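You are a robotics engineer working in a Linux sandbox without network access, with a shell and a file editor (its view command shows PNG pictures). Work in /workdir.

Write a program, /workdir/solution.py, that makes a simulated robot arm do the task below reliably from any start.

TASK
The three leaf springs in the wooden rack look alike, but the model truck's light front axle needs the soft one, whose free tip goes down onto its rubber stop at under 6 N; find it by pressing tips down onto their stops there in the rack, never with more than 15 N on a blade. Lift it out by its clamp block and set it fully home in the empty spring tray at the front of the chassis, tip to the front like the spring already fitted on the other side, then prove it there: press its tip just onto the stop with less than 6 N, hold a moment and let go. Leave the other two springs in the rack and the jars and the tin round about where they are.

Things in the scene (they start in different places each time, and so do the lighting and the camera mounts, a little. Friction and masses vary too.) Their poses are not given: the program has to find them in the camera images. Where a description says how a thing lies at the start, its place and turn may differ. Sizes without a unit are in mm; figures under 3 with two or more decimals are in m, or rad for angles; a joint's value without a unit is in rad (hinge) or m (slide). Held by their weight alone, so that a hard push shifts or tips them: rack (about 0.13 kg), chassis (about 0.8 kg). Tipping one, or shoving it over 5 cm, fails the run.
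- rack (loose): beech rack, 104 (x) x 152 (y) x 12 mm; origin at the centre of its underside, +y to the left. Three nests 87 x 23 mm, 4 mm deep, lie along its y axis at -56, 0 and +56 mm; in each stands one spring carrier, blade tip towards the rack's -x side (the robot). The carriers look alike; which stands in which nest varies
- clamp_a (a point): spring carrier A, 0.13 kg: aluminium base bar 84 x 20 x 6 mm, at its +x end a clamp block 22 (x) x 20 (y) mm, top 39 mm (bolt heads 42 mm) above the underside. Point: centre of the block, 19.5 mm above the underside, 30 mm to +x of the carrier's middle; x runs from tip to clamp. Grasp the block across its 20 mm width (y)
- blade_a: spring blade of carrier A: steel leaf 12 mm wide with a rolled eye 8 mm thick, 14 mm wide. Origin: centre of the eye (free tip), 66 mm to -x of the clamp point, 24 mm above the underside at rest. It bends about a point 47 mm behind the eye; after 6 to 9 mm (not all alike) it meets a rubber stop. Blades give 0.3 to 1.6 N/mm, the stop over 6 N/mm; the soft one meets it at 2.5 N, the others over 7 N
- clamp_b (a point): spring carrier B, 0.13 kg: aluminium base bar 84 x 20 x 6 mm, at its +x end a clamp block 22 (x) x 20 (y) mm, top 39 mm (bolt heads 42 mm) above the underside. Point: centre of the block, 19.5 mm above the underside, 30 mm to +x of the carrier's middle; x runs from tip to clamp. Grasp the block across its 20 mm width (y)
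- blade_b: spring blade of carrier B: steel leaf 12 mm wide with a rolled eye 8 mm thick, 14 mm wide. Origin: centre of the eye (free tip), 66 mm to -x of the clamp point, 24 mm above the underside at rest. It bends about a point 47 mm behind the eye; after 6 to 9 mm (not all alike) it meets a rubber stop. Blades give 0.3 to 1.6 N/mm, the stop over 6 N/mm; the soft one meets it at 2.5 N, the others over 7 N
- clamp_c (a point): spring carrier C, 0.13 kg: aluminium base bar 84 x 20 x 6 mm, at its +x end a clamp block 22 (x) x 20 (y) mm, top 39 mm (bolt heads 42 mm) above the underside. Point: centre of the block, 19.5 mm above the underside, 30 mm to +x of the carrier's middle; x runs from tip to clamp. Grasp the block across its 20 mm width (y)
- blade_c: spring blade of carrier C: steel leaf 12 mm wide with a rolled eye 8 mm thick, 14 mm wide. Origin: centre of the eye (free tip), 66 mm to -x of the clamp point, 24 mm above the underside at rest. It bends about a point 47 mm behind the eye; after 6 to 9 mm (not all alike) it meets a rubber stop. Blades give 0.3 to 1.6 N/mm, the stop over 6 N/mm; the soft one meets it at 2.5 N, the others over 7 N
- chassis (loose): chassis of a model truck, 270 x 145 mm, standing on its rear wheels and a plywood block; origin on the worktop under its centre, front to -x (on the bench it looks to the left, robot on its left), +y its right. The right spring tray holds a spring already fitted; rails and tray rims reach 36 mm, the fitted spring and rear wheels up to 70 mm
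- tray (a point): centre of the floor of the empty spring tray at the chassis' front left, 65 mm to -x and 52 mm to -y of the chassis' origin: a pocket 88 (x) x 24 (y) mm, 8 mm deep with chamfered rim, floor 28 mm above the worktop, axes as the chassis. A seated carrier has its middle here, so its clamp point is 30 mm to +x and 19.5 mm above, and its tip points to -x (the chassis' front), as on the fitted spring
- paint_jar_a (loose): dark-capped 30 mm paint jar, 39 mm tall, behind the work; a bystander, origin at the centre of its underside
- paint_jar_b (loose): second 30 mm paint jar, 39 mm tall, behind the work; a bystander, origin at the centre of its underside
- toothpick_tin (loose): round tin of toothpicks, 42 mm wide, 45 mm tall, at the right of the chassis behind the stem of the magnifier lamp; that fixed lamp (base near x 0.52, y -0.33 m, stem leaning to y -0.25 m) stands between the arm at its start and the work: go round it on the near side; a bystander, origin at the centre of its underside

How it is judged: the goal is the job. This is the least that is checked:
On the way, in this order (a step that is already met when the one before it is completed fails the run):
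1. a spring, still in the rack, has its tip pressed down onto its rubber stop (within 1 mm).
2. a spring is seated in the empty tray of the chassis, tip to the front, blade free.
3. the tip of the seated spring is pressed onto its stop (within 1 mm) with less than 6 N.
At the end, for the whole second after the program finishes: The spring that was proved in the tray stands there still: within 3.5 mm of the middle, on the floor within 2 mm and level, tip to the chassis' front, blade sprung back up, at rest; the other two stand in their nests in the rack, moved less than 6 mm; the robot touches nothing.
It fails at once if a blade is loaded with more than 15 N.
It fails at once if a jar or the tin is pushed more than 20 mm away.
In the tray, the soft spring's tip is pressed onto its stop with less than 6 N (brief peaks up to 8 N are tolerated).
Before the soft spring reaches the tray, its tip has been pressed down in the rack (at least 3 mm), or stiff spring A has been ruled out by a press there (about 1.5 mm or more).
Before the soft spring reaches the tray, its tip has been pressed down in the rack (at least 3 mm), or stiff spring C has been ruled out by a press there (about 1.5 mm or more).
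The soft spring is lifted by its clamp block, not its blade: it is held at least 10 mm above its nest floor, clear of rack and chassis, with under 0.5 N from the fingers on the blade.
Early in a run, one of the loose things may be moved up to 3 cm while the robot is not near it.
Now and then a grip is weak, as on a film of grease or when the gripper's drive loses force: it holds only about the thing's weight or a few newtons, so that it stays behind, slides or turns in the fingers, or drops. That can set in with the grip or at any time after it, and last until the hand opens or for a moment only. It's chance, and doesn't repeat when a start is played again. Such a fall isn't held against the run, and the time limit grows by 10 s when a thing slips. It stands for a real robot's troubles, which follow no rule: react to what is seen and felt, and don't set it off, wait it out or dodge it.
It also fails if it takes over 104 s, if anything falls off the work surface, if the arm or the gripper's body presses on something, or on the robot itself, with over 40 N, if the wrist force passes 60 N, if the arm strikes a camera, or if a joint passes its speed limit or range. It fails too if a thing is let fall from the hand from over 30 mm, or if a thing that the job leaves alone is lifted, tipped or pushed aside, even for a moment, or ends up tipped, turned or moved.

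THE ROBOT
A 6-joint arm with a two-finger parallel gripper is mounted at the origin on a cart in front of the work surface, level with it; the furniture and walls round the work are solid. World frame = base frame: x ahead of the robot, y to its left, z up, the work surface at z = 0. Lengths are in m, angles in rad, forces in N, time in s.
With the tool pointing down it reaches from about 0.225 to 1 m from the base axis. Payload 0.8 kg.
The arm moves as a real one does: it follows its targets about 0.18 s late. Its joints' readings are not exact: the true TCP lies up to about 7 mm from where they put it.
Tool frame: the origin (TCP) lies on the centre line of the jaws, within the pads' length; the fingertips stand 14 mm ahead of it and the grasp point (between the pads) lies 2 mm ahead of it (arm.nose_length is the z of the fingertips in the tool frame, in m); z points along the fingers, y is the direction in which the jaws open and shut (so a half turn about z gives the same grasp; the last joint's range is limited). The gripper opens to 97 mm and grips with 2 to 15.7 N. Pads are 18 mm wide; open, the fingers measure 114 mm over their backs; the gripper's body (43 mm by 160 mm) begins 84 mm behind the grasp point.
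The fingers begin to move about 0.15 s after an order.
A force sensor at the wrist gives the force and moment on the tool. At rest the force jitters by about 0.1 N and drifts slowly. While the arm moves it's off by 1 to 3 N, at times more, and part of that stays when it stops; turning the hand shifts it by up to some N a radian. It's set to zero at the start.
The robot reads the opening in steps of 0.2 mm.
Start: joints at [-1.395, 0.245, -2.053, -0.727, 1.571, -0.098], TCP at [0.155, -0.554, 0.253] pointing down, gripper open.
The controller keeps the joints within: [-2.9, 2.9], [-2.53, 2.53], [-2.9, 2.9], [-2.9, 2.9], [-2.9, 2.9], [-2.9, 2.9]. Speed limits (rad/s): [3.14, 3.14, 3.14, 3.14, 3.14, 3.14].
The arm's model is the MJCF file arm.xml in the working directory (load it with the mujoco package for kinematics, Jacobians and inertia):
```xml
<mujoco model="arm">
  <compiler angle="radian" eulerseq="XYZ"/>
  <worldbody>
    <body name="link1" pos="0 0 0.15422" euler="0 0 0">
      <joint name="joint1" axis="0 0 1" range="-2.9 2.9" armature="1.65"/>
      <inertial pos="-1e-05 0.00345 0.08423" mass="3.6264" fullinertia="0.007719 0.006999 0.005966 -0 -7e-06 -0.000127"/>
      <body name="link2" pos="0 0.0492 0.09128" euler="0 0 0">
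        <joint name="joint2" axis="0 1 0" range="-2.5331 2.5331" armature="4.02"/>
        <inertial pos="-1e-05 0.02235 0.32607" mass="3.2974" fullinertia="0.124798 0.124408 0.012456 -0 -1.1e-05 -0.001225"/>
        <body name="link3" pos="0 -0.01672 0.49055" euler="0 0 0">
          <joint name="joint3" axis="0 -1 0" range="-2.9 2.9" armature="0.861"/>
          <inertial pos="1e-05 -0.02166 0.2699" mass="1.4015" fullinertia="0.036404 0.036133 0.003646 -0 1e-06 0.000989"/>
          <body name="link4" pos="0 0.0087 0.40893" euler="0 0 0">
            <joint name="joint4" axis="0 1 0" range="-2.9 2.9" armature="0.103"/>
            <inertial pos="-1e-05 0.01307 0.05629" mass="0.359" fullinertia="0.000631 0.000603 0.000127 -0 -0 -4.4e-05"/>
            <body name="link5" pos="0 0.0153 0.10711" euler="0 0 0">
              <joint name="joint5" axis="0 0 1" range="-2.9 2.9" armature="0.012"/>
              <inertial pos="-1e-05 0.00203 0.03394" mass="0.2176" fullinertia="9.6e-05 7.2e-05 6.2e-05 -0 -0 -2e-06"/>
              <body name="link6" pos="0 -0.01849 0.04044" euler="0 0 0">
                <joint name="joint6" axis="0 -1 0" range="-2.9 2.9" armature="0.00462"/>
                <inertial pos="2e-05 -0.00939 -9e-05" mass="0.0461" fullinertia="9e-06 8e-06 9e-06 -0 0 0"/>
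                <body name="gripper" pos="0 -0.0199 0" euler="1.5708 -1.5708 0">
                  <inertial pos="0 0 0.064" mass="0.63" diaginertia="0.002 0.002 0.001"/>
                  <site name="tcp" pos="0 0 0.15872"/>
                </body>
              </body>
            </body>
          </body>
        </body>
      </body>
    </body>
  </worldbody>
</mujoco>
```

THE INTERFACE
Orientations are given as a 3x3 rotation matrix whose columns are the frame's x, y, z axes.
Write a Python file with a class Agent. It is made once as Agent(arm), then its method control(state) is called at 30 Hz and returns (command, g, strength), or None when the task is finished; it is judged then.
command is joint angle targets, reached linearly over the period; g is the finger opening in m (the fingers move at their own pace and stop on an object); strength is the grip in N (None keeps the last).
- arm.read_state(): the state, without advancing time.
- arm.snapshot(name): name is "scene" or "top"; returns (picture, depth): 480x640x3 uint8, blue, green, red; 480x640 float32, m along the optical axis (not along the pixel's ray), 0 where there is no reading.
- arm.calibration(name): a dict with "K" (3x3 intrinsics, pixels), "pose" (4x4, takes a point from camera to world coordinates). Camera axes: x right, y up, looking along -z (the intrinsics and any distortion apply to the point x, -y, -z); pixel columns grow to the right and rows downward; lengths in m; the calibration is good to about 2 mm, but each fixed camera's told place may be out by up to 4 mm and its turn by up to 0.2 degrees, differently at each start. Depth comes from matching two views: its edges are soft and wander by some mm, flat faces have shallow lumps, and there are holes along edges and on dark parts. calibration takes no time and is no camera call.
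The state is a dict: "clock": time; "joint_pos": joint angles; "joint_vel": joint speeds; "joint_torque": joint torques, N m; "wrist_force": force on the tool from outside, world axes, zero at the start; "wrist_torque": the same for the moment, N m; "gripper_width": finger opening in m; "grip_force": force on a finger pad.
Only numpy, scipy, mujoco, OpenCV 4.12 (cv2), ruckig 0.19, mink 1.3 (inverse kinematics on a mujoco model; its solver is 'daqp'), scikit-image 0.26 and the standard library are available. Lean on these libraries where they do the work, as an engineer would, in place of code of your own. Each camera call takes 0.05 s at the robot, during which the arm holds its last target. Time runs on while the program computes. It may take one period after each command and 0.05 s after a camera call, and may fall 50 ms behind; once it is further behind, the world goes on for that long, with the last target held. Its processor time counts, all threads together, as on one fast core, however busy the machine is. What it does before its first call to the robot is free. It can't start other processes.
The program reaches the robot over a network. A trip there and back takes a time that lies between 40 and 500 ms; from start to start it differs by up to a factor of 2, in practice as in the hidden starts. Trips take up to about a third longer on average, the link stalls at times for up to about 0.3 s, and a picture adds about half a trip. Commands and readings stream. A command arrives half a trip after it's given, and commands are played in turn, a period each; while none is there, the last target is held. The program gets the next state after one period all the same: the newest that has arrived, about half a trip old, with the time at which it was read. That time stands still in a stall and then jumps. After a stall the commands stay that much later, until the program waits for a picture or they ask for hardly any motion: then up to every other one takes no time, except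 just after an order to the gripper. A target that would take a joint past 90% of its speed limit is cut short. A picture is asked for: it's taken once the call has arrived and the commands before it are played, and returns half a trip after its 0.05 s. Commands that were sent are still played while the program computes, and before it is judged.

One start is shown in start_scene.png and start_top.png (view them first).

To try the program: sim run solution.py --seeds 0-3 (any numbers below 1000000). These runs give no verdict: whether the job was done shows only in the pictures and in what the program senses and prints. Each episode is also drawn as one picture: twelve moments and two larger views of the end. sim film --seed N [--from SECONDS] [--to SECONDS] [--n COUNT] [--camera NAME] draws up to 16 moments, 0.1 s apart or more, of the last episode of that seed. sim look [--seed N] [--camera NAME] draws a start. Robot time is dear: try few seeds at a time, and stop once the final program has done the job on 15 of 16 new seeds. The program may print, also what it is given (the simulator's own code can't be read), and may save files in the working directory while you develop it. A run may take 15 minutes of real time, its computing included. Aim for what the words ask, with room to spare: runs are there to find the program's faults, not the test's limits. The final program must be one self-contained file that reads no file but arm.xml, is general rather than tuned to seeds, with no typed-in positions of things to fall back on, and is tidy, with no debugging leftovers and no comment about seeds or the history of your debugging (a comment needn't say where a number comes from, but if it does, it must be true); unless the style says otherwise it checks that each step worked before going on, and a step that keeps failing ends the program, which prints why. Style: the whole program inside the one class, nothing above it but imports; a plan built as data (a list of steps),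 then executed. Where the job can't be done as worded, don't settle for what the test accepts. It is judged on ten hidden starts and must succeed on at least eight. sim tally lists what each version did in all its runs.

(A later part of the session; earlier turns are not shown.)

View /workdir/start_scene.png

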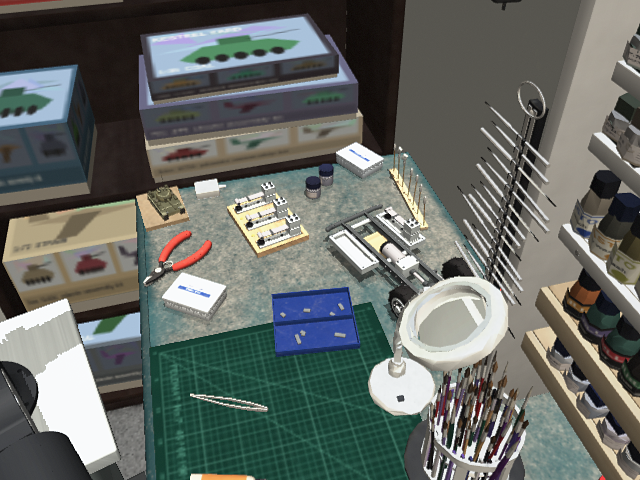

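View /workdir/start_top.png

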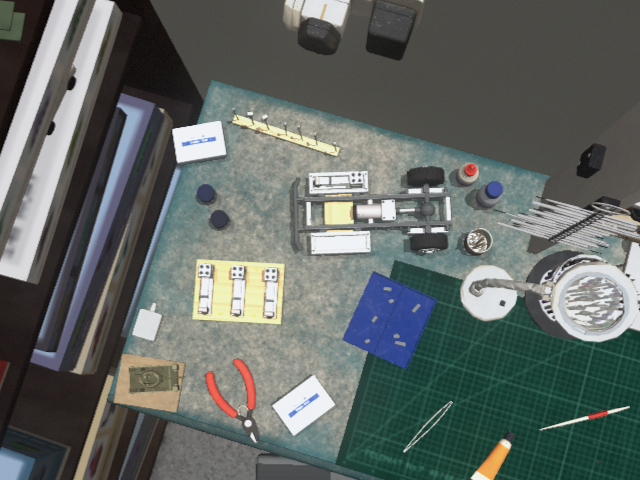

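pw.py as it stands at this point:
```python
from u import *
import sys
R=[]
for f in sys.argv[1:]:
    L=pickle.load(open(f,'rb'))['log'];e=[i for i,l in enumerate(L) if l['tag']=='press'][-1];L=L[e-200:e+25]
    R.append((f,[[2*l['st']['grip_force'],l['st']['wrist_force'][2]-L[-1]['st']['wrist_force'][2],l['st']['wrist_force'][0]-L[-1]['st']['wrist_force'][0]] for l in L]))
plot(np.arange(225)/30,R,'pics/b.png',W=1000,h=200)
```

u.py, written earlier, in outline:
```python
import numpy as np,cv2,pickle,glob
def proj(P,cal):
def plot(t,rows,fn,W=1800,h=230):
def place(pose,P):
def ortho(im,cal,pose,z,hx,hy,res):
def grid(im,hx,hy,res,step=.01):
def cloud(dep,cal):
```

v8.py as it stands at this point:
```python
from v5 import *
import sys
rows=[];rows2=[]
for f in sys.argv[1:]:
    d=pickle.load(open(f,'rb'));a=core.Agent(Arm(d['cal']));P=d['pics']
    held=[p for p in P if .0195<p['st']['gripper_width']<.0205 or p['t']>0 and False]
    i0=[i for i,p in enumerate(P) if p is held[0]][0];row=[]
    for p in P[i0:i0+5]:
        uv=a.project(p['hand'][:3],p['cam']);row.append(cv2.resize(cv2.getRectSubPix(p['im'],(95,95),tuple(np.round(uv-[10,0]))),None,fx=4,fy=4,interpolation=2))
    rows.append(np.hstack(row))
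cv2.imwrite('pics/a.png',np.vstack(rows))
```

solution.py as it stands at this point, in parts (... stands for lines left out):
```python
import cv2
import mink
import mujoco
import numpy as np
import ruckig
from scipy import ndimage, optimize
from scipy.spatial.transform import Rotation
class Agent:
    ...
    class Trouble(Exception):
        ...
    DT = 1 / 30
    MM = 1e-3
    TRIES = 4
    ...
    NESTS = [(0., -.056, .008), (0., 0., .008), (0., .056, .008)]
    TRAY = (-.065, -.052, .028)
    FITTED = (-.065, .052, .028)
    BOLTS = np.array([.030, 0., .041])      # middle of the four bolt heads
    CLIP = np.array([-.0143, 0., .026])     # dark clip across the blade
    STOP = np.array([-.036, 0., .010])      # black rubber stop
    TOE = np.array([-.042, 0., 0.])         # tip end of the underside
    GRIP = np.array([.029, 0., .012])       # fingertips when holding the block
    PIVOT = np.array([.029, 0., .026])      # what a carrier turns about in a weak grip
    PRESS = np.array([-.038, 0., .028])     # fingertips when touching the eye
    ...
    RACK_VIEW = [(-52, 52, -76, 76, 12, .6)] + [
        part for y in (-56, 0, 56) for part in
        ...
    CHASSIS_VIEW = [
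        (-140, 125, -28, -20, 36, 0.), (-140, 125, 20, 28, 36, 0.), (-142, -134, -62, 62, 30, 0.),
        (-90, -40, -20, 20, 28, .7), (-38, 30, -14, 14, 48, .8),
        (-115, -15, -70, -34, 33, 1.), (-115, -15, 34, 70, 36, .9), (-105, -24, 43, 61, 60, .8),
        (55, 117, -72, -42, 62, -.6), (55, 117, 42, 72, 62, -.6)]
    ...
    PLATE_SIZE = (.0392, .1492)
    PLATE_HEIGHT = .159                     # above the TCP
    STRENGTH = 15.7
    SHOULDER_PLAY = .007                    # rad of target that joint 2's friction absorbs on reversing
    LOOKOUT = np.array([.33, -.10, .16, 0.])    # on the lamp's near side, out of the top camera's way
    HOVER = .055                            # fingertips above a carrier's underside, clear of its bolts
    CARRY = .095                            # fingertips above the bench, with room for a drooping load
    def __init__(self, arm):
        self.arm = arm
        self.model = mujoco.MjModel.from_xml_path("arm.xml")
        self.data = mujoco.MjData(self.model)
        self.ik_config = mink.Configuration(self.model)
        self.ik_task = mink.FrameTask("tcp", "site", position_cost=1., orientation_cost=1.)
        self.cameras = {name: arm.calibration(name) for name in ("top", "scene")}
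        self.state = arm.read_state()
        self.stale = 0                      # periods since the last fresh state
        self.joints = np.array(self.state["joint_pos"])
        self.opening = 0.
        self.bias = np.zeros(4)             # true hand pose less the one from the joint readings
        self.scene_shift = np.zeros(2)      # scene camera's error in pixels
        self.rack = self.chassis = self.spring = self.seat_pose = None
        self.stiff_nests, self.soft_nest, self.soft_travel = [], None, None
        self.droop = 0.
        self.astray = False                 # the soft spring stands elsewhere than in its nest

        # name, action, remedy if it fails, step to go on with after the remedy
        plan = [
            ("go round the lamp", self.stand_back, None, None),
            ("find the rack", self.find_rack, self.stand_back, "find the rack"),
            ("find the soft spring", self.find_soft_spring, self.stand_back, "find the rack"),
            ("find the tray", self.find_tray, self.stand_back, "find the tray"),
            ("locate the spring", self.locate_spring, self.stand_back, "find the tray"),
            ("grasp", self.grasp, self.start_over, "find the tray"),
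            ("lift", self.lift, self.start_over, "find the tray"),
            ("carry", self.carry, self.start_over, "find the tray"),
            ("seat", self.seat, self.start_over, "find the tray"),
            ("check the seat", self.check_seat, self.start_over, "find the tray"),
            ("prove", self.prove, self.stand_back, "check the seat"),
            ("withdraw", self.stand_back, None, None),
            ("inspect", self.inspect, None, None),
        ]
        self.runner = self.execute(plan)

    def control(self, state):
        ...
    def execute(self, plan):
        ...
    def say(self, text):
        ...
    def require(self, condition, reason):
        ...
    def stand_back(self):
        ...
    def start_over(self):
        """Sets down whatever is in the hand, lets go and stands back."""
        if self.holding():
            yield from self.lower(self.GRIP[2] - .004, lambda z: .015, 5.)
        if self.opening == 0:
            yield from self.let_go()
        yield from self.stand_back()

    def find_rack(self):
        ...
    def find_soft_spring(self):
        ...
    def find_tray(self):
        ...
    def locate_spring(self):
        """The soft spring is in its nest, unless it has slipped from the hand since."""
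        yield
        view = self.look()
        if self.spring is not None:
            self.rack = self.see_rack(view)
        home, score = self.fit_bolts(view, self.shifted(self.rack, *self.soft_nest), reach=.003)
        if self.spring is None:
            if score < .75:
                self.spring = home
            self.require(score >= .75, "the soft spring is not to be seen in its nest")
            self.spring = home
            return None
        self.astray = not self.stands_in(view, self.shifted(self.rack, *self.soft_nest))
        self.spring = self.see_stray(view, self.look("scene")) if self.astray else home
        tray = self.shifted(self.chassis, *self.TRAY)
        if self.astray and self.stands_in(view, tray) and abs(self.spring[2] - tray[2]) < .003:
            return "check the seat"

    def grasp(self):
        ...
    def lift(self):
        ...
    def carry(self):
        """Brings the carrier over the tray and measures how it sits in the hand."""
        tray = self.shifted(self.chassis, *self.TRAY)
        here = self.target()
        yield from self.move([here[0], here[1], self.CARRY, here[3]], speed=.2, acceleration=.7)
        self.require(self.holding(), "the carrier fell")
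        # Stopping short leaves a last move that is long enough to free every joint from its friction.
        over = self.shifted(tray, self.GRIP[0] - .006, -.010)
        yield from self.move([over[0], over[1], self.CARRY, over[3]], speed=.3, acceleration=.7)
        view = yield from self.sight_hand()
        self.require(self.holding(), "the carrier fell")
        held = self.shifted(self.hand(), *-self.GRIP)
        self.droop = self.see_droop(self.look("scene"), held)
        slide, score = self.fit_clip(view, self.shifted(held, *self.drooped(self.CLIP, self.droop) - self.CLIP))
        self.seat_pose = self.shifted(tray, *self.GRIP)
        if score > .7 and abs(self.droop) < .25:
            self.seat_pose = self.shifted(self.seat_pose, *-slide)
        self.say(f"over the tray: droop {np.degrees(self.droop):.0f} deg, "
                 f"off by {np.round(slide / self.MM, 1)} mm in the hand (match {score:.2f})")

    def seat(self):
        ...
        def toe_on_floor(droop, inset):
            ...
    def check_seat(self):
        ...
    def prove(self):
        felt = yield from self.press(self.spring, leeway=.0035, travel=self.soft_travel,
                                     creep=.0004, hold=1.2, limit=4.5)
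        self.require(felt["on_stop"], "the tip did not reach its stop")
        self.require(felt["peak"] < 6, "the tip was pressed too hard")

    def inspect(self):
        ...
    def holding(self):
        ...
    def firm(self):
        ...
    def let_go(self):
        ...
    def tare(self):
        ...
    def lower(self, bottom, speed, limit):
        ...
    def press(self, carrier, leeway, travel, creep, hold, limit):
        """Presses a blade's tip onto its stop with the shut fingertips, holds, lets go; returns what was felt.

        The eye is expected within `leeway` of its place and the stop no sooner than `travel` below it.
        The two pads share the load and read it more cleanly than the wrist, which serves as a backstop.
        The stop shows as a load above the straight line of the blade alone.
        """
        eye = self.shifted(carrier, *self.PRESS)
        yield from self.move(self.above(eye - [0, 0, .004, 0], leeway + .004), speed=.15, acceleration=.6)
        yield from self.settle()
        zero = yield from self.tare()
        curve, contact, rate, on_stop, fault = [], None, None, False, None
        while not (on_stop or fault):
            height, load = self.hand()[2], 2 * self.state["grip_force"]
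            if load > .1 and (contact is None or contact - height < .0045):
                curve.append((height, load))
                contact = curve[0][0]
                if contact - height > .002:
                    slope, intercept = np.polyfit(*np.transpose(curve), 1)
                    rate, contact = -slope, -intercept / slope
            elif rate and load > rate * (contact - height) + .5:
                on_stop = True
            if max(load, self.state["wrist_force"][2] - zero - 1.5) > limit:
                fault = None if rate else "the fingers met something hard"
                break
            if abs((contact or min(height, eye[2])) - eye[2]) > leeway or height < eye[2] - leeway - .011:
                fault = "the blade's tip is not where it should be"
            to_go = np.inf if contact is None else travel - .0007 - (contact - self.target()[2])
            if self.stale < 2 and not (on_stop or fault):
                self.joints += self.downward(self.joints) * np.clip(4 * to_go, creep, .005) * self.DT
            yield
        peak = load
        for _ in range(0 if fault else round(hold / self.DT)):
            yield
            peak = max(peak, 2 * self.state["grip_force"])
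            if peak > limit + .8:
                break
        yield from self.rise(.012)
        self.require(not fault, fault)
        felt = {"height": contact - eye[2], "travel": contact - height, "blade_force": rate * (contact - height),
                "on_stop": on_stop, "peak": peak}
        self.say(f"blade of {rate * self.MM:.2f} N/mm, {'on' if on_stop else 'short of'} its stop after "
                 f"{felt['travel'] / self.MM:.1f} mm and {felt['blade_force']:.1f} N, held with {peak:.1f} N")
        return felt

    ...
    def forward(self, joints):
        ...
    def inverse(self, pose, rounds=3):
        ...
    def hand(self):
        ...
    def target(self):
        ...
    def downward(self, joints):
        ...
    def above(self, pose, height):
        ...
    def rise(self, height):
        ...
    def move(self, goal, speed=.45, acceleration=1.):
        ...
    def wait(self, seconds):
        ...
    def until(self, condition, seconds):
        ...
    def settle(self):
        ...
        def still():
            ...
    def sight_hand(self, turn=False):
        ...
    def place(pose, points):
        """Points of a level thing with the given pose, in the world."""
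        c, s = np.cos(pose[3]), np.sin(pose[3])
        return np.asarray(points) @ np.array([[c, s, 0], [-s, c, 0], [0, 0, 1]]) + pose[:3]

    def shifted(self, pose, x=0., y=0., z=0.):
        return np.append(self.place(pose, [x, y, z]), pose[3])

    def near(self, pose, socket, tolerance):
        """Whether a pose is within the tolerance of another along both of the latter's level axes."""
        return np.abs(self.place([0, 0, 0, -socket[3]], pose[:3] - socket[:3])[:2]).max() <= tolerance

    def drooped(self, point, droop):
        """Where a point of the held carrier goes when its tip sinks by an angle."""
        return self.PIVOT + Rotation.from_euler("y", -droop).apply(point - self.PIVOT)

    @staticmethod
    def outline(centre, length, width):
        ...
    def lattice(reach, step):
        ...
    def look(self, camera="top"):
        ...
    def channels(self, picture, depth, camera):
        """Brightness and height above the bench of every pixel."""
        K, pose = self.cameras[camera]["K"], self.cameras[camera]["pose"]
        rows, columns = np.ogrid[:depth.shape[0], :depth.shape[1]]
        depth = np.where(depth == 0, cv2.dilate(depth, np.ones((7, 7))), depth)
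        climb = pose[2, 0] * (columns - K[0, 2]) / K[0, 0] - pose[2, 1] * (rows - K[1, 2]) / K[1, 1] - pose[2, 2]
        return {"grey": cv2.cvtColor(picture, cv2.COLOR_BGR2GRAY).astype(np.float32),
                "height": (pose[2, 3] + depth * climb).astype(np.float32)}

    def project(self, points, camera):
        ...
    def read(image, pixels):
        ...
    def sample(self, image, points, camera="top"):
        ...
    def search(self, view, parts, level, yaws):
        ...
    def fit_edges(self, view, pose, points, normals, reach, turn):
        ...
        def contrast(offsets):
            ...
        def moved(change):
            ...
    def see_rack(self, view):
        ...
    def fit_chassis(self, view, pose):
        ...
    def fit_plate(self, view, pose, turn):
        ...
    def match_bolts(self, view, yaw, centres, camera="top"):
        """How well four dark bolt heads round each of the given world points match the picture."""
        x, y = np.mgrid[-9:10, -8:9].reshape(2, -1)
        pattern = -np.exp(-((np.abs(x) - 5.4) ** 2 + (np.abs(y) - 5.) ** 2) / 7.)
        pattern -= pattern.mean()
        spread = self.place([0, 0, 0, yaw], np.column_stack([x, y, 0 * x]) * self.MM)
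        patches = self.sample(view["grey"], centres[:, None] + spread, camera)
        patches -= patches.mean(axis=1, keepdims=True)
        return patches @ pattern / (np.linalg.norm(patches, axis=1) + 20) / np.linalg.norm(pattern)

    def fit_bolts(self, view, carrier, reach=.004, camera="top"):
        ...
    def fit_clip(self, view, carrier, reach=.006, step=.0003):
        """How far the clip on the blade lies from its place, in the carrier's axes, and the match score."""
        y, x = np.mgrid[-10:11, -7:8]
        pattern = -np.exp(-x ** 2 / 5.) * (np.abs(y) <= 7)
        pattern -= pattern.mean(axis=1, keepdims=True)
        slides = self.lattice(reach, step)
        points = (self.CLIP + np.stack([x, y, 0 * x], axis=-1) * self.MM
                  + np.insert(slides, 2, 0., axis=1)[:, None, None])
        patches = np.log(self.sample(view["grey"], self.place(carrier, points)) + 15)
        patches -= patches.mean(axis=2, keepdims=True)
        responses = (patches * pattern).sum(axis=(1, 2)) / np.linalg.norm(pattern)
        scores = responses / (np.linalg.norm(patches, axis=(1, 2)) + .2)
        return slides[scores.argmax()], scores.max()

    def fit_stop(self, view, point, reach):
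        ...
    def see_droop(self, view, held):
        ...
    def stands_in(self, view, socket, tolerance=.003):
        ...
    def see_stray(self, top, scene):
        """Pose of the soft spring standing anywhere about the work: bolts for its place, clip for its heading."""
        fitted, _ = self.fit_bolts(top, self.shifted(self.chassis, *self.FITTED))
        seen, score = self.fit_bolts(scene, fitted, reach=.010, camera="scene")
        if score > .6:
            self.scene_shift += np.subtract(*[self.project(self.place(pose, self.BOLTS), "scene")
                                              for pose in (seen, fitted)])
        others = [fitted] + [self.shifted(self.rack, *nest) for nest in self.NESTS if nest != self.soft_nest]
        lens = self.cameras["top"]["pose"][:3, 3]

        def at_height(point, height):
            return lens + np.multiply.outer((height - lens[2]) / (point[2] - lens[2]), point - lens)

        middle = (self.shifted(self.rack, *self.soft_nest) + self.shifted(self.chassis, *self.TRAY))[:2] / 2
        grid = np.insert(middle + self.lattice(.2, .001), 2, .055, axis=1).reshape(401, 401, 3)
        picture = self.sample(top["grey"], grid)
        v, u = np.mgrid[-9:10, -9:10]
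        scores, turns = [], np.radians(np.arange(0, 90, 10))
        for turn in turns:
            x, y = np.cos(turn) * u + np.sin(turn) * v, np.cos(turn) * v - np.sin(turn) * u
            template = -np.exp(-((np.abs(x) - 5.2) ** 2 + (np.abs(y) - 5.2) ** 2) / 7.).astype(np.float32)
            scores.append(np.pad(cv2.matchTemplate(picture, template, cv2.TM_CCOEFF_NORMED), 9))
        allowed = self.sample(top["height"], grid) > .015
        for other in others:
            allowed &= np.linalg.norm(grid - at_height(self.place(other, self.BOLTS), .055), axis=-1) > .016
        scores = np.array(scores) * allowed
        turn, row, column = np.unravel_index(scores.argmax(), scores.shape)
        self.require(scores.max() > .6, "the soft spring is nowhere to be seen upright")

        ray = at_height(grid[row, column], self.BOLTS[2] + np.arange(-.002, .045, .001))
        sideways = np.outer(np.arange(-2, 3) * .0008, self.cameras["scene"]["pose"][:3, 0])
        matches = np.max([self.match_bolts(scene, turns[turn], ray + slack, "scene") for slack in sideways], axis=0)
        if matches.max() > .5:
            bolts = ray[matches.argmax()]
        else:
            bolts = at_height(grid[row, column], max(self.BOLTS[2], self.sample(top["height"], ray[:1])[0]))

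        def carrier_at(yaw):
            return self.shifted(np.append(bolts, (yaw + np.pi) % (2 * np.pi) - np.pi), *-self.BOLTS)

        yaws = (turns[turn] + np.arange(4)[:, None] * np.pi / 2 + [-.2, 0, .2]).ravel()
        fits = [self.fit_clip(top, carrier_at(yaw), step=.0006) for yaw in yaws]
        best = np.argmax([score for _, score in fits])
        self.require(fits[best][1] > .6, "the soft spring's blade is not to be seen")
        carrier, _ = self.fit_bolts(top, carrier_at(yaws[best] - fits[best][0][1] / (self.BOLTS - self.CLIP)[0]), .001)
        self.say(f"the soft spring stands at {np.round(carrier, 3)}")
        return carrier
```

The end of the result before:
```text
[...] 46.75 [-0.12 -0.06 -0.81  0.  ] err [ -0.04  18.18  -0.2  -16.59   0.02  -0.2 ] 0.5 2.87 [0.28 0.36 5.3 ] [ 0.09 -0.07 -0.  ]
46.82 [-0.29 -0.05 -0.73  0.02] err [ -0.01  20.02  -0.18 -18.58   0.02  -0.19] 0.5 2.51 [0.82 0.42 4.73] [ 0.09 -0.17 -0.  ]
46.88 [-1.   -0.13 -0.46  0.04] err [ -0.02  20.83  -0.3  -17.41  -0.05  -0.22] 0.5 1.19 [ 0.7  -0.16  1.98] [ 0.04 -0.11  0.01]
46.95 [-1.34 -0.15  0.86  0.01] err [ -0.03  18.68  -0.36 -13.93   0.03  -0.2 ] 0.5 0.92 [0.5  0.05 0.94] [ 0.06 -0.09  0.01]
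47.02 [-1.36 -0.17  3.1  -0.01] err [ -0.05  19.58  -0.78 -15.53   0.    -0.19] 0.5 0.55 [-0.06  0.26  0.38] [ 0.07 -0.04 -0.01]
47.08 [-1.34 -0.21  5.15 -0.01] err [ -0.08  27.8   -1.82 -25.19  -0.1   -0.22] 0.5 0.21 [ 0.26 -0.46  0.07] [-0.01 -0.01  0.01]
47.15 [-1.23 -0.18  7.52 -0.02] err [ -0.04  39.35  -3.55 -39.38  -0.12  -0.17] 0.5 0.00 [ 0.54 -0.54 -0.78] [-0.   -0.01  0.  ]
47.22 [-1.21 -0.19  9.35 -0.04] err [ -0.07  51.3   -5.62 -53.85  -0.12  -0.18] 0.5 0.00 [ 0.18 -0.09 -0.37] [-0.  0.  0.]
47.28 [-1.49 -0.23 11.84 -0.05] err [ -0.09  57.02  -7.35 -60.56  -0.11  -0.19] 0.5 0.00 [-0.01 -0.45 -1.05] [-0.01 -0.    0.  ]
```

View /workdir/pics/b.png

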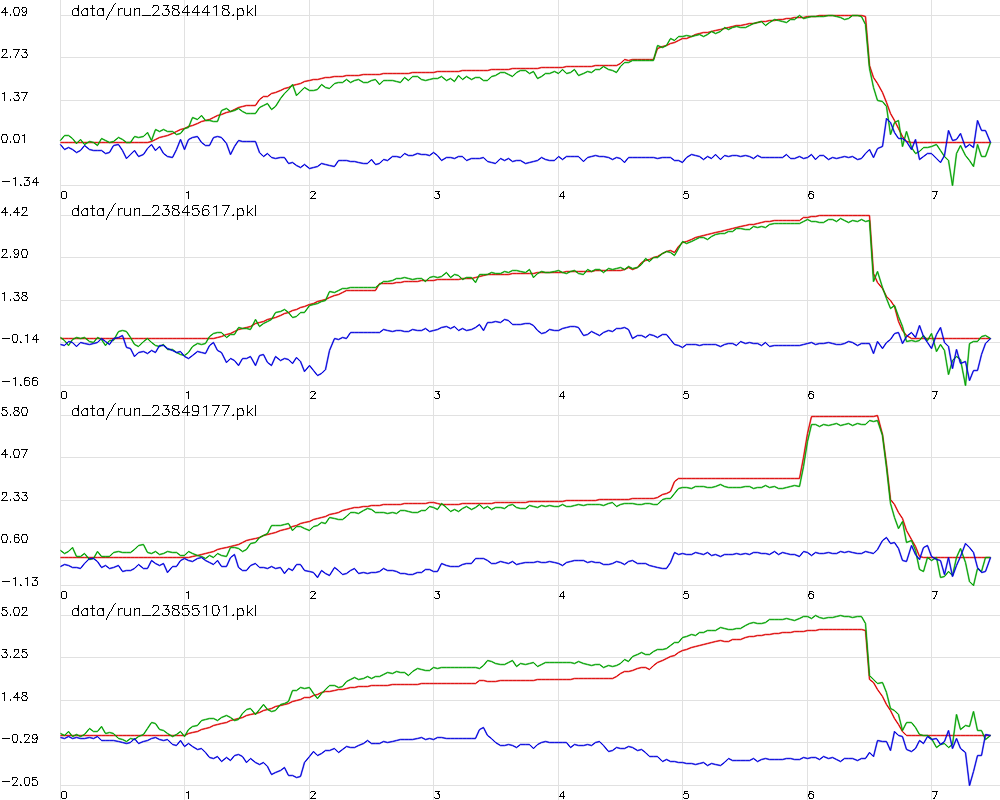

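```bash
cd /workdir; python - <<'E'
s=open('solution.py').read()
s=s.replace("""        peak = load
""","""        # A joint left short of its target would break free during the hold, so the target eases off.
        self.joints = self.state["joint_pos"] - np.array([0., .0003, 0., 0., 0., 0.])
        peak = load
""")
open('solution.py','w').write(s)
E
mv data/run_* old/; cat solution.py dev_tail.py > dev.py; sim run dev.py --seeds 10-17 | grep -v drawn; python pw.py data/run_*
```

View /workdir/pics/b.png

```text
seed 10: ran (52.43 s, 0.82 s of it while the program computed)
  peaks (forces smoothed over 0.04 s; joint_speed as a share of its limit): {'wrist_N': 20.99, 'joint_speed': 0.76}
  printed:
     13.2 s  blade of 0.32 N/mm, on its stop after 7.5 mm and 2.4 N, held with 4.4 N
            eye height -1.6
     18.3 s  'lift' failed: the grip is weak
            stands_in [0.8 1.6] 0.94 [0.5 2.3] 0.88
     32.6 s  over the tray: droop -3 deg, off by [-2.7  0.9] mm in the hand (match 0.72)
     36.7 s  set down -0.5 mm from the floor's expected height
     47.5 s  blade of 0.32 N/mm, on its stop after 7.5 mm and 2.4 N, held with 3.4 N
            eye height -0.9
            stands_in [-0.2  1.2] 0.95 [-0.7  1.1] 0.86
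            stands_in [-0.2  2.2] 0.93 [0.2 2.3] 0.87
            stands_in [-0.2  0.6] 0.95 [-0.1  0.8] 0.87
     50.7 s  done
    data/run_23933732.pkl
seed 11: ran (64.09 s, 0.63 s of it while the program computed)
  peaks (forces smoothed over 0.04 s; joint_speed as a share of its limit): {'wrist_N': 11.13, 'joint_speed': 0.72}
  printed:
     13.6 s  blade of 1.42 N/mm, on its stop after 6.8 mm and 9.7 N, held with 10.9 N
            eye height -1.9
     24.4 s  blade of 0.91 N/mm, on its stop after 8.8 mm and 8.0 N, held with 9.7 N
            eye height -0.1
     33.5 s  blade of 0.32 N/mm, on its stop after 7.5 mm and 2.4 N, held with 4.2 N
            eye height -0.2
     43.7 s  over the tray: droop -0 deg, off by [-1.5  1.5] mm in the hand (match 0.72)
     47.9 s  set down -0.0 mm from the floor's expected height
     59.1 s  blade of 0.32 N/mm, on its stop after 7.5 mm and 2.4 N, held with 3.4 N
            eye height -0.5
            stands_in [0.4 1. ] 0.90 [0.2 2. ] 0.91
            stands_in [ 0.  -0.4] 0.92 [ 0.2 -0.1] 0.88
            stands_in [-0.4 -0.2] 0.92 [-0.1 -0.7] 0.89
     62.3 s  done
    data/run_23932793.pkl
seed 12: ran (44.54 s, 0.66 s of it while the program computed)
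  peaks (forces smoothed over 0.04 s; joint_speed as a share of its limit): {'wrist_N': 10.8, 'joint_speed': 0.69}
  printed:
     13.3 s  blade of 0.32 N/mm, on its stop after 7.5 mm and 2.4 N, held with 4.1 N
            eye height -1.7
     23.2 s  over the tray: droop 2 deg, off by [-2.4  0.6] mm in the hand (match 0.77)
     27.8 s  set down -0.5 mm from the floor's expected height
     39.6 s  blade of 0.32 N/mm, on its stop after 7.6 mm and 2.4 N, held with 3.5 N
            eye height -0.7
            stands_in [0.4 2. ] 0.95 [0.2 1.1] 0.87
            stands_in [0.4 0.4] 0.96 [0.5 0.2] 0.89
            stands_in [-0.4 -0.6] 0.96 [-0.1 -1.3] 0.89
     42.8 s  done
    data/run_23922593.pkl
seed 13: ran (54.88 s, 0.63 s of it while the program computed)
  peaks (forces smoothed over 0.04 s; joint_speed as a share of its limit): {'wrist_N': 12.81, 'joint_speed': 0.68}
  printed:
     15.1 s  blade of 0.92 N/mm, on its stop after 8.7 mm and 8.0 N, held with 10.1 N
            eye height -1.6
     24.0 s  blade of 0.33 N/mm, on its stop after 7.4 mm and 2.4 N, held with 4.6 N
            eye height -0.3
     34.2 s  over the tray: droop -2 deg, off by [-2.4  0.9] mm in the hand (match 0.86)
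     38.5 s  set down -0.7 mm from the floor's expected height
     49.9 s  blade of 0.32 N/mm, on its stop after 7.5 mm and 2.4 N, held with 3.1 N
            eye height -0.8
            stands_in [0.6 1.4] 0.95 [0.5 0.8] 0.89
            stands_in [-1.4  0. ] 0.94 [-1.3  0.8] 0.89
            stands_in [-0.6  0.6] 0.95 [-0.4  0.5] 0.89
     53.1 s  done
    data/run_23929479.pkl
seed 14: ran (22.47 s, 0.26 s of it while the program computed)
  peaks (forces smoothed over 0.04 s; joint_speed as a share of its limit): {'wrist_N': 1.02, 'joint_speed': 0.37}
  printed:
      4.7 s  'find the soft spring' failed: no carrier where the rack was seen
      9.4 s  'find the soft spring' failed: no carrier where the rack was seen
     14.0 s  'find the soft spring' failed: no carrier where the rack was seen
     18.8 s  'find the soft spring' failed: no carrier where the rack was seen
     21.0 s  giving up at 'find the soft spring': no carrier where the rack was seen
    data/run_23938637.pkl
seed 15: ran (79.93 s, 0.22 s of it while the program computed)
  peaks (forces smoothed over 0.04 s; joint_speed as a share of its limit): {'wrist_N': 11.36, 'joint_speed': 0.76}
  printed:
     15.4 s  blade of 0.92 N/mm, on its stop after 8.7 mm and 8.0 N, held with 9.7 N
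            eye height -1.6
     24.6 s  blade of 1.42 N/mm, on its stop after 6.8 mm and 9.7 N, held with 11.3 N
            eye height -0.1
     33.4 s  blade of 0.32 N/mm, on its stop after 7.5 mm and 2.4 N, held with 4.8 N
            eye height -0.2
     44.5 s  over the tray: droop -1 deg, off by [-2.7  0.3] mm in the hand (match 0.41)
     48.3 s  set down +0.3 mm from the floor's expected height
     53.0 s  'prove' failed: the blade's tip is not where it should be
     60.6 s  'prove' failed: the blade's tip is not where it should be
     68.1 s  'prove' failed: the blade's tip is not where it should be
     75.6 s  'prove' failed: the blade's tip is not where it should be
     78.5 s  giving up at 'prove': the blade's tip is not where it should be
    data/run_23977468.pkl
seed 16: ran (42.2 s, 0.62 s of it while the program computed)
  peaks (forces smoothed over 0.04 s; joint_speed as a share of its limit): {'wrist_N': 9.06, 'joint_speed': 0.67}
  printed:
     13.2 s  blade of 0.32 N/mm, on its stop after 7.5 mm and 2.4 N, held with 4.4 N
            eye height -1.6
     22.7 s  over the tray: droop -1 deg, off by [-0.6  0.9] mm in the hand (match 0.72)
     26.8 s  set down -0.5 mm from the floor's expected height
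     37.3 s  blade of 0.32 N/mm, on its stop after 7.5 mm and 2.4 N, held with 3.2 N
            eye height -0.9
            stands_in [-0.4  1.4] 0.95 [-0.7  1.7] 0.88
            stands_in [-1.   0.4] 0.95 [-0.7 -0.1] 0.91
            stands_in [-0.2 -0.8] 0.95 [ 0.2 -1.6] 0.89
     40.5 s  done
    data/run_23961102.pkl
seed 17: ran (65.44 s, 0.65 s of it while the program computed)
  peaks (forces smoothed over 0.04 s; joint_speed as a share of its limit): {'wrist_N': 12.86, 'joint_speed': 0.65}
  printed:
     13.6 s  blade of 1.42 N/mm, on its stop after 6.8 mm and 9.7 N, held with 11.5 N
            eye height -1.7
     24.3 s  blade of 0.91 N/mm, on its stop after 8.7 mm and 8.0 N, held with 9.8 N
            eye height -0.1
     33.4 s  blade of 0.32 N/mm, on its stop after 7.5 mm and 2.4 N, held with 4.8 N
            eye height -0.1
     44.5 s  over the tray: droop -1 deg, off by [-1.2  0.9] mm in the hand (match 0.88)
     49.0 s  set down -0.5 mm from the floor's expected height
     60.3 s  blade of 0.32 N/mm, on its stop after 7.5 mm and 2.4 N, held with 3.6 N
            eye height -0.7
            stands_in [-0.   1.6] 0.94 [0.2 1.7] 0.89
            stands_in [-1.   0.6] 0.95 [-0.7  2. ] 0.88
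            stands_in [-0.8 -1.2] 0.92 [-0.4 -1.9] 0.87
     63.6 s  done
    data/run_23970974.pkl
8 run
Traceback (most recent call last):
  File "/workdir/pw.py", line 5, in <module>
    L=pickle.load(open(f,'rb'))['log'];e=[i for i,l in enumerate(L) if l['tag']=='press'][-1];L=L[e-200:e+25]
                                         ~~~~~~~~~~~~~~~~~~~~~~~~~~~~~~~~~~~~~~~~~~~~~~~~^^^^
IndexError: list index out of range
```

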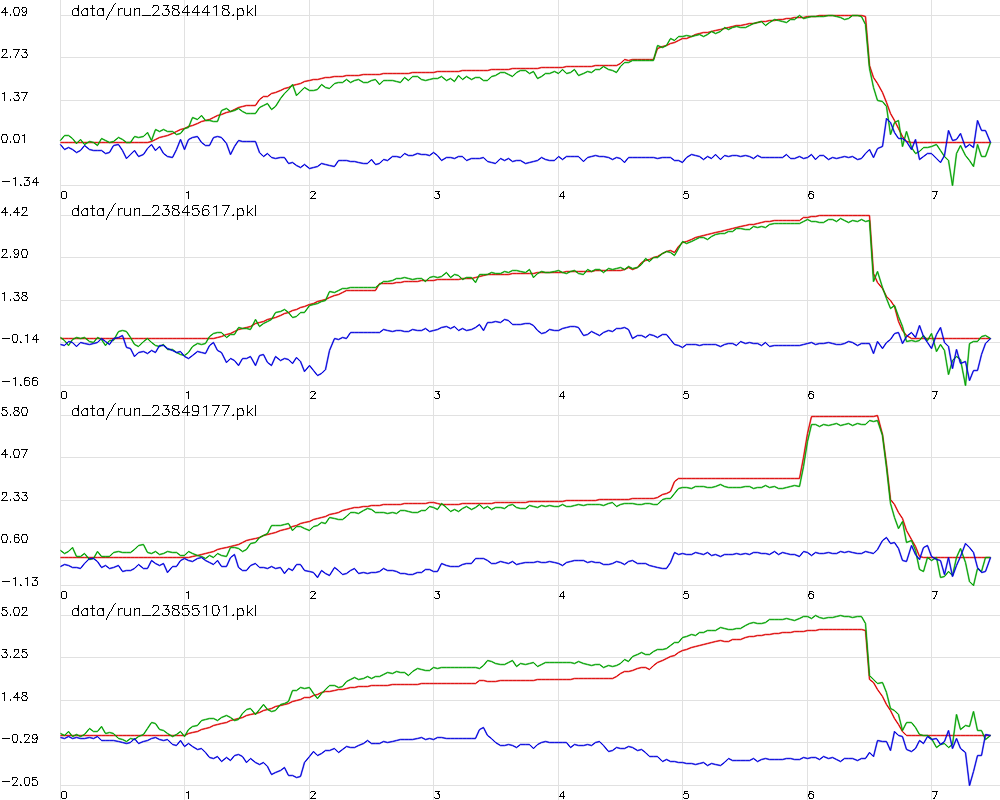

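```bash
cd /workdir; cat > lib.py <<'E'
from u import *
import solution,sys
np.set_printoptions(precision=2,suppress=True,linewidth=200)
class Arm:
    nose_length=.014
    def __init__(s,c):s.c=c
    def calibration(s,n):return s.c[n]
    def read_state(s):return dict(joint_pos=np.zeros(6),clock=0)
def load(f):
    d=pickle.load(open(f,'rb'));return d,solution.Agent(Arm(d['cal']))
def crop(a,p,P,n=95,k=4):
    uv=a.project(np.array(P[:3]),p['cam']);return cv2.resize(cv2.getRectSubPix(p['im'],(n,n),tuple(np.round(uv))),None,fx=k,fy=k,interpolation=2)
def tile(ims,n):
    ims=ims+[ims[0]*0]*(-len(ims)%n);return np.vstack([np.hstack(ims[i:i+n]) for i in range(0,len(ims),n)])
E
cat > v12.py <<'E'
from lib import *
d,a=load('data/run_23938637.pkl');P=d['pics'];cv2.imwrite('pics/a.png',tile([crop(a,p,P[1]['rack'],170,4) for p in P[:2]],2));print(P[1]['rack'])
ims=[]
for f in sorted(glob.glob('data/run_*')+glob.glob('old/run_238*')):
    d,a=load(f);P=d['pics']
    for p in P:
        if p['cam']=='top' and .0195<p['st']['gripper_width']<.0205:
            c=a.shifted(p['hand'],*-a.GRIP);sl,s=a.fit_clip(a.channels(p['im'],p['dep'],'top'),c)
            im=grid(ortho(p['im'],d['cal']['top'],c[[0,1,3]],c[2]+.026,.05,.025,.0002),.05,.025,.0002);cv2.putText(im,'%s %s %.2f'%(f[-9:-4],sl*1e3,s),(200,240),0,.6,(0,255,0),2);ims.append(im)
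cv2.imwrite('pics/b.png',tile(ims,3))
E
python v12.py
```

View /workdir/pics/a.png

View /workdir/pics/b.png

```text
[ 0.51  0.1   0.   -0.07]
```

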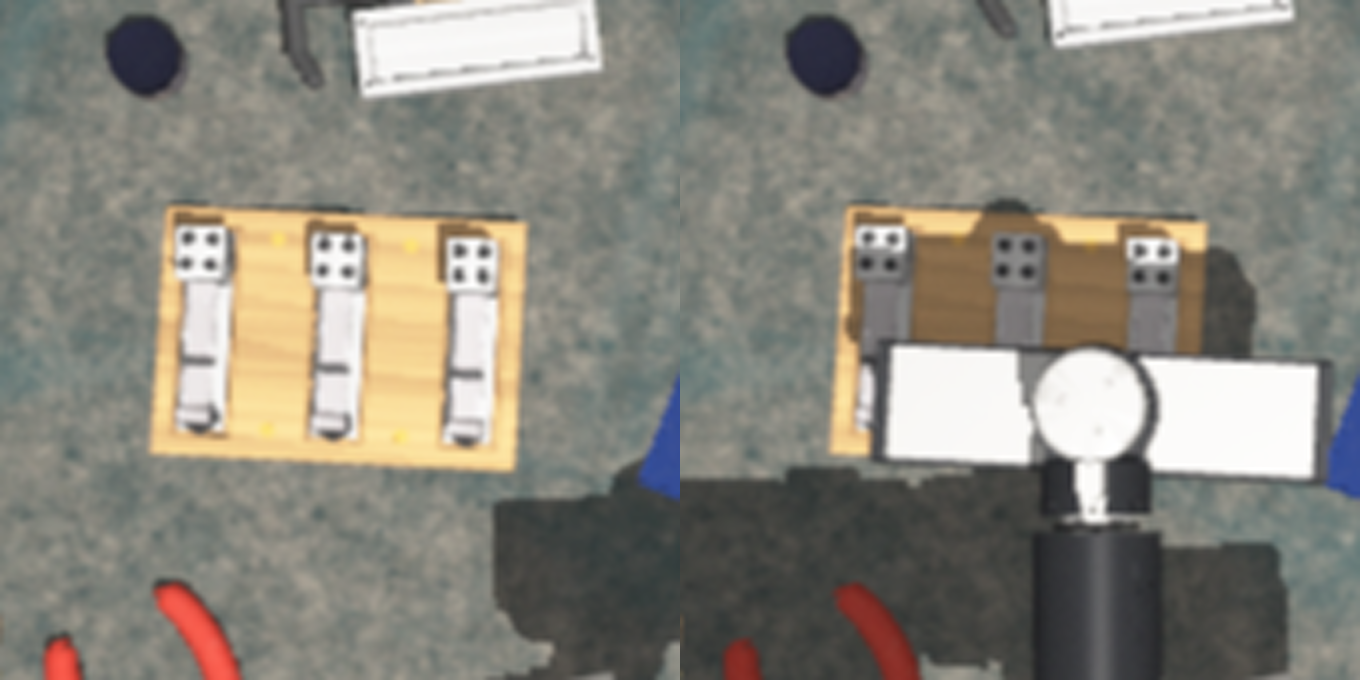

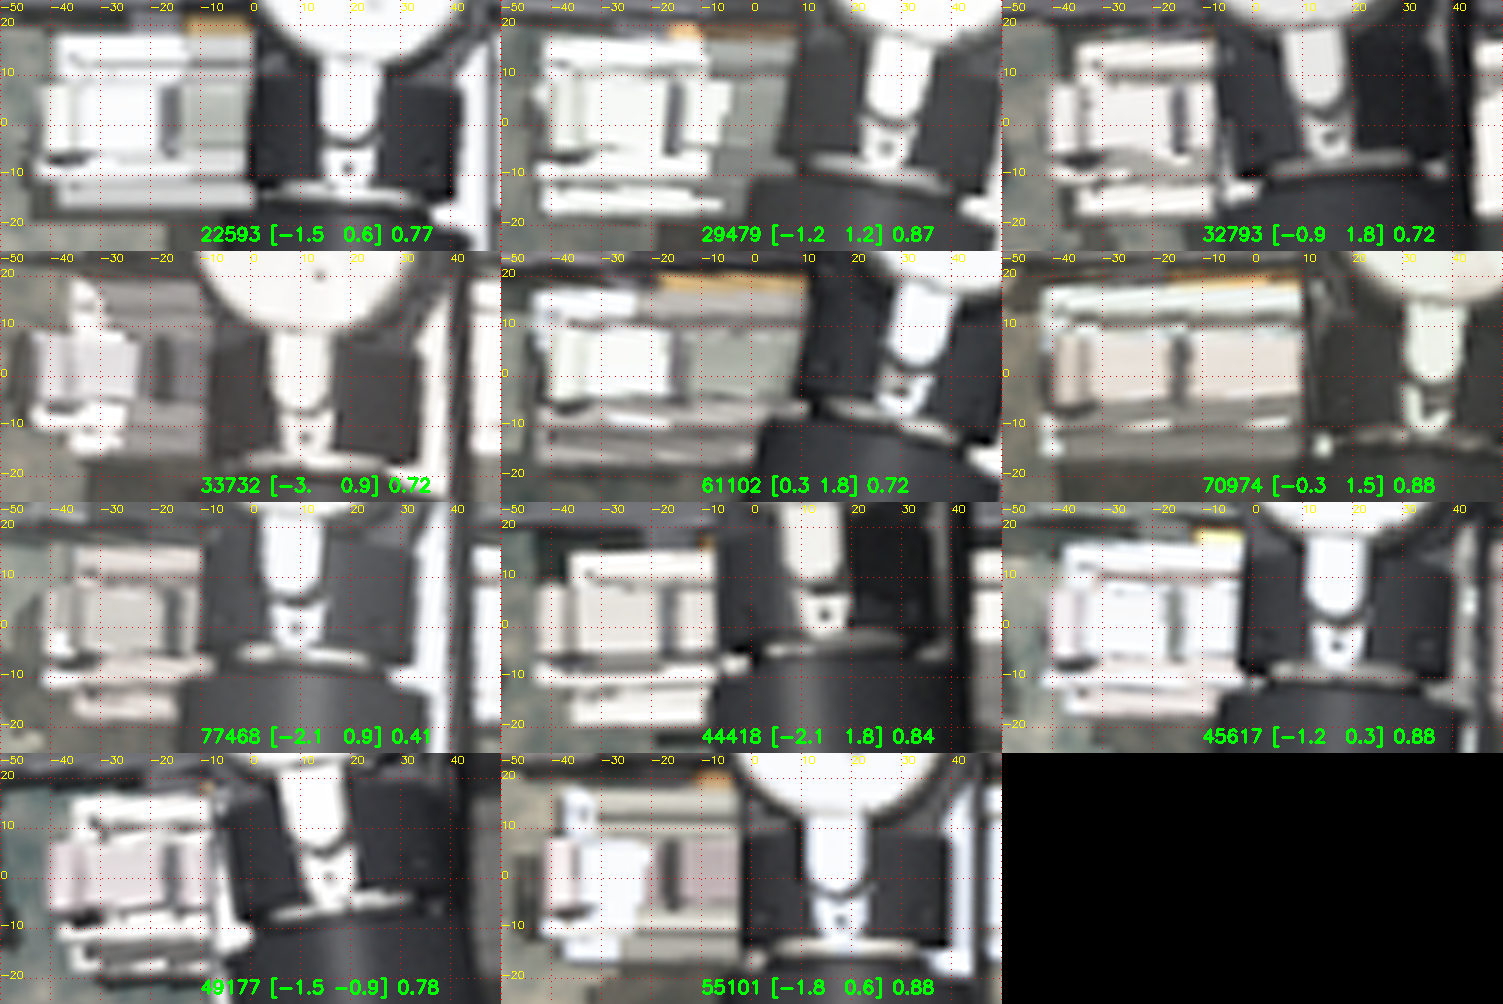

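```bash
cd /workdir; python - <<'E'
s=open('solution.py').read()
def R(a,b):
    global s
    assert s.count(a)==1,a
    s=s.replace(a,b)
R('''        """Brightness and height above the bench of every pixel."""''','''        """Per pixel: brightness, height above the bench, and small dark marks regardless of shadows."""''')
R('''        return {"grey": cv2.cvtColor(picture, cv2.COLOR_BGR2GRAY).astype(np.float32),
                "height": (pose[2, 3] + depth * climb).astype(np.float32)}''','''        grey = cv2.cvtColor(picture, cv2.COLOR_BGR2GRAY).astype(np.float32)
        return {"grey": grey, "height": (pose[2, 3] + depth * climb).astype(np.float32),
                "marks": cv2.morphologyEx(np.log(grey + 15), cv2.MORPH_BLACKHAT, np.ones((5, 5)))}''')
R('''        pattern = -np.exp(-((np.abs(x) - 5.4)''','''        pattern = np.exp(-((np.abs(x) - 5.4)''')
R('''self.sample(view["grey"], centres[:, None] + spread, camera)''','''self.sample(view["marks"], centres[:, None] + spread, camera)''')
R("(np.linalg.norm(patches, axis=1) + 20)","(np.linalg.norm(patches, axis=1) + .2)")
R("pattern = -np.exp(-x ** 2 / 5.)","pattern = np.exp(-x ** 2 / 4.)")
R("y, x = np.mgrid[-10:11, -7:8]","y, x = np.mgrid[-10:11, -5:6]")
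R('''np.log(self.sample(view["grey"], self.place(carrier, points)) + 15)''','''self.sample(view["marks"], self.place(carrier, points))''')
R('''picture = self.sample(top["grey"], grid)''','''picture = self.sample(top["marks"], grid)''')
R("template = -np.exp(-((np.abs(x) - 5.2)","template = np.exp(-((np.abs(x) - 5.2)")
R('''        # Stopping short leaves a last move that is long enough to free every joint from its friction.
        over = self.shifted(tray, self.GRIP[0] - .006, -.010)
''','''        # Stopping nearer the top camera keeps the wrist from hiding the clip, and leaves
        # a last move that is long enough to free every joint from its friction.
        below_camera = self.relative(self.cameras["top"]["pose"][:3, 3], tray)[0]
        over = self.shifted(tray, self.GRIP[0] + np.clip(below_camera - self.GRIP[0] - .02, .008, .055), -.010)
''')
R('''        if score > .7 and abs(self.droop) < .25:
            self.seat_pose = self.shifted(self.seat_pose, *-slide)
''','''        if score > .55 and abs(self.droop) < .25:
            self.seat_pose = self.shifted(self.seat_pose, *-slide)
        if self.droop < 0:
            # A raised tip puts the underside ahead of the block; half is made up for, the angle being rough.
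            self.seat_pose = self.shifted(self.seat_pose, -self.droop * self.PIVOT[2] / 2)
''')
R('''    def near(self, pose, socket, tolerance):
        """Whether a pose is within the tolerance of another along both of the latter's level axes."""
        return np.abs(self.place([0, 0, 0, -socket[3]], pose[:3] - socket[:3])[:2]).max() <= tolerance
''','''    def relative(self, point, pose):
        """A world point in the frame of a pose."""
        return self.place([0, 0, 0, -pose[3]], point[:3] - pose[:3])

    def near(self, pose, socket, tolerance):
        return np.abs(self.relative(pose, socket)[:2]).max() <= tolerance
''')
R("lambda z: .015, 5.)","lambda z: .007, 2.5)")
R('''            ("prove", self.prove, self.stand_back, "check the seat"),
''','''            ("prove", self.prove, self.start_over, "find the tray"),
            ("check the proof", self.check_proof, self.stand_back, "check the seat"),
''')
R('''        felt = yield from self.press(self.spring, leeway=.0035, travel=self.soft_travel,
                                     creep=.0004, hold=1.2, limit=4.5)
        self.require(felt["on_stop"], "the tip did not reach its stop")
        self.require(felt["peak"] < 6, "the tip was pressed too hard")
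''','''        """The press also checks the seat: a tip that is met too high rests on the tray's rim."""
        self.proof = yield from self.press(self.spring, leeway=.0035, travel=self.soft_travel,
                                           creep=.0004, hold=1.2, limit=4.5)

    def check_proof(self):
        yield
        self.require(self.proof["on_stop"], "the tip did not reach its stop")
        self.require(self.proof["peak"] < 6, "the tip was pressed too hard")
''')
R("self.spring = self.seat_pose = None","self.spring = self.seat_pose = self.proof = None")
R('''        if self.opening == 0:
            yield from self.let_go()
        yield from self.stand_back()
''','''        if self.opening == 0 and self.state["gripper_width"] > .002:
            yield from self.let_go()
        yield from self.stand_back()
''')
a=s.index('        if self.spring is not None:\n            self.rack');b=s.index('    def grasp')
s=s[:a]+'''        if self.handled:
            self.rack = self.see_rack(view)
        nest = self.shifted(self.rack, *self.soft_nest)
        self.astray = self.handled and not self.stands_in(view, nest)
        if self.astray:
            self.spring = self.see_stray(view, self.look("scene"))
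        else:
            self.spring, score = self.fit_bolts(view, nest)
            self.handled = True
            self.require(score > .6, "the soft spring is not to be seen in its nest")

'''+s[b:]
R('''        self.astray = False ''','''        self.handled = False                # the soft spring and the rack may have been disturbed
        self.astray = False ''')
open('solution.py','w').write(s)
E
cat > v13.py <<'E'
from lib import *
for f in sorted(glob.glob('data/run_*')+glob.glob('old/run_238*')):
    d,a=load(f);P=d['pics'];print(f)
    for p in P:
        if p['cam']!='top' or p['rack'] is None:continue
        v=a.channels(p['im'],p['dep'],'top');h=p['hand']
        if .0195<p['st']['gripper_width']<.0205:
            c=a.shifted(h,*-a.GRIP);sl,s=a.fit_clip(v,c);print('   held',sl*1e3,'%.2f'%s)
        elif h[3]<-1:
            t=a.shifted(p['chassis'],*a.TRAY);c,s=a.fit_bolts(v,t);print('   tray',a.relative(c,t)[:2]*1e3,'%.2f'%s)
        elif h[0]<.35 or p['st']['gripper_width']<.002:
            print('   rack',*['%.2f/%.2f'%(a.fit_bolts(v,a.shifted(p['rack'],*n))[1],a.fit_clip(v,a.shifted(p['rack'],*n),.004,.0006)[1]) for n in a.NESTS],'look' if h[0]<.35 else '', 'off: %.2f'%max(a.fit_bolts(v,a.shifted(p['rack'],*o,.008))[1] for o in((.011,0),(0,.01),(-.011,0),(-.02,0))))
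E
python v13.py
```

```text
data/run_23922593.pkl
   rack 0.93/0.00 0.94/0.13 0.94/0.07  off: 0.57
   rack 0.93/0.24 0.94/0.20 0.94/0.34  off: 0.57
   rack 0.93/0.23 0.94/0.19 0.94/0.31  off: 0.57
   held [-1.5  0.6] 0.84
   tray [-0.4  2. ] 0.93
   rack 0.37/0.26 0.94/0.85 0.94/0.87 look off: 0.57
data/run_23929479.pkl
   rack 0.92/0.26 0.91/0.08 0.93/0.42  off: 0.55
   rack 0.92/0.64 0.91/0.83 0.93/0.73  off: 0.55
   rack 0.92/0.77 0.91/0.83 0.93/0.79  off: 0.55
   rack 0.92/0.66 0.91/0.81 0.93/0.72  off: 0.55
   held [-1.2  1.2] 0.88
   tray [0.6 1.6] 0.92
   rack 0.92/0.86 0.35/0.15 0.93/0.88 look off: 0.46
data/run_23932793.pkl
   rack 0.92/0.12 0.91/0.17 0.93/0.53  off: 0.55
   rack 0.92/0.15 0.91/0.02 0.92/0.02  off: 0.54
   rack 0.92/0.89 0.93/0.22 0.92/0.04  off: 0.55
   rack 0.92/0.88 0.93/0.39 0.91/0.04  off: 0.55
   rack 0.92/0.89 0.93/0.35 0.91/0.04  off: 0.55
   held [-0.3  1.2] 0.88
   tray [0.  1.4] 0.93
   rack 0.92/0.88 0.93/0.89 0.31/0.12 look off: 0.55
data/run_23933732.pkl
   rack 0.93/0.14 0.92/0.04 0.93/0.53  off: 0.60
   rack 0.92/0.28 0.92/0.63 0.93/0.73  off: 0.59
   rack 0.92/0.28 0.92/0.61 0.93/0.66  off: 0.59
   rack 0.92/0.87 0.90/0.80 0.92/0.85 look off: 0.57
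   rack 0.91/0.86 0.90/0.80 0.92/0.85 look off: 0.57
   held [-3.   0.9] 0.85
   tray [-0.4  1.4] 0.93
   rack 0.37/0.27 0.92/0.86 0.93/0.85 look off: 0.60
data/run_23938637.pkl
   rack 0.94/0.14 0.94/0.00 0.95/0.54  off: 0.61
   rack 0.92/0.88 0.94/0.86 0.94/0.89 look off: 0.61
   rack 0.94/0.11 0.95/0.04 0.94/0.81  off: 0.57
   rack 0.92/0.88 0.94/0.86 0.94/0.88 look off: 0.62
   rack 0.94/0.11 0.95/0.04 0.94/0.79  off: 0.57
   rack 0.92/0.88 0.94/0.86 0.94/0.89 look off: 0.62
   rack 0.94/0.12 0.94/0.03 0.94/0.79  off: 0.57
data/run_23961102.pkl
   rack 0.94/0.14 0.93/0.13 0.94/0.16  off: 0.55
   rack 0.93/0.63 0.93/0.70 0.94/0.58  off: 0.55
   rack 0.93/0.63 0.93/0.57 0.94/0.54  off: 0.55
   held [-0.   1.8] 0.75
   tray [-0.6  1.4] 0.93
   rack 0.34/0.23 0.93/0.88 0.94/0.87 look off: 0.55
data/run_23970974.pkl
   rack 0.93/0.47 0.92/0.45 0.95/0.38  off: 0.52
   rack 0.94/0.75 0.93/0.69 0.95/0.67  off: 0.53
   rack 0.94/0.86 0.92/0.47 0.95/0.64  off: 0.52
   rack 0.94/0.86 0.92/0.42 0.94/0.56  off: 0.52
   rack 0.94/0.86 0.92/0.41 0.94/0.52  off: 0.52
   held [-0.3  1.5] 0.81
   tray [-0.4  1.4] 0.93
   rack 0.94/0.86 0.92/0.88 0.32/0.10 look off: 0.52
data/run_23977468.pkl
   rack 0.92/0.22 0.92/0.25 0.92/0.21  off: 0.48
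   rack 0.91/0.70 0.92/0.69 0.92/0.69  off: 0.48
   rack 0.92/0.83 0.91/0.44 0.92/0.68  off: 0.48
   rack 0.91/0.83 0.91/0.39 0.92/0.48  off: 0.48
   rack 0.92/0.83 0.91/0.42 0.92/0.57  off: 0.48
   held [-1.2  0.6] 0.86
   tray [-0.6  1.8] 0.90
   tray [-0.2  1.8] 0.89
   tray [0.2 1.6] 0.91
   tray [0.6 1.6] 0.90
old/run_23844418.pkl
   rack 0.92/0.14 0.91/0.10 0.91/0.61  off: 0.52
   rack 0.93/0.59 0.91/0.83 0.91/0.68  off: 0.52
   rack 0.93/0.58 0.91/0.83 0.91/0.67  off: 0.52
   held [-2.1  1.2] 0.85
   tray [-0.6  1. ] 0.95
   rack 0.35/0.28 0.91/0.87 0.91/0.89 look off: 0.52
old/run_23845617.pkl
   rack 0.93/0.78 0.94/0.84 0.93/0.64  off: 0.57
   rack 0.93/0.54 0.94/0.83 0.93/0.68  off: 0.57
   rack 0.93/0.52 0.94/0.84 0.93/0.69  off: 0.57
   held [-1.2  0.3] 0.88
   tray [-0.4  1.6] 0.94
   rack 0.32/0.11 0.93/0.85 0.93/0.86 look off: 0.57
old/run_23849177.pkl
   rack 0.93/0.12 0.90/0.00 0.90/0.84  off: 0.54
   rack 0.93/0.00 0.90/0.36 0.90/0.17  off: 0.54
   rack 0.93/0.00 0.91/0.18 0.90/0.17  off: 0.56
   rack 0.93/0.00 0.91/0.18 0.90/0.17  off: 0.56
   held [-1.2 -0.9] 0.79
   tray [-0.4 -0.4] 0.92
   rack 0.93/0.87 0.38/0.24 0.90/0.83 look off: 0.46
old/run_23855101.pkl
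   rack 0.91/0.17 0.93/0.06 0.94/0.81  off: 0.45
   rack 0.93/0.67 0.93/0.45 0.94/0.41  off: 0.45
   rack 0.93/0.85 0.93/0.33 0.94/0.45  off: 0.55
   rack 0.93/0.85 0.93/0.33 0.93/0.28  off: 0.55
   rack 0.93/0.85 0.93/0.31 0.93/0.22  off: 0.55
   held [-1.8  0.6] 0.90
   tray [-0.4  1.6] 0.93
   rack 0.93/0.85 0.93/0.84 0.42/0.30 look off: 0.55
```

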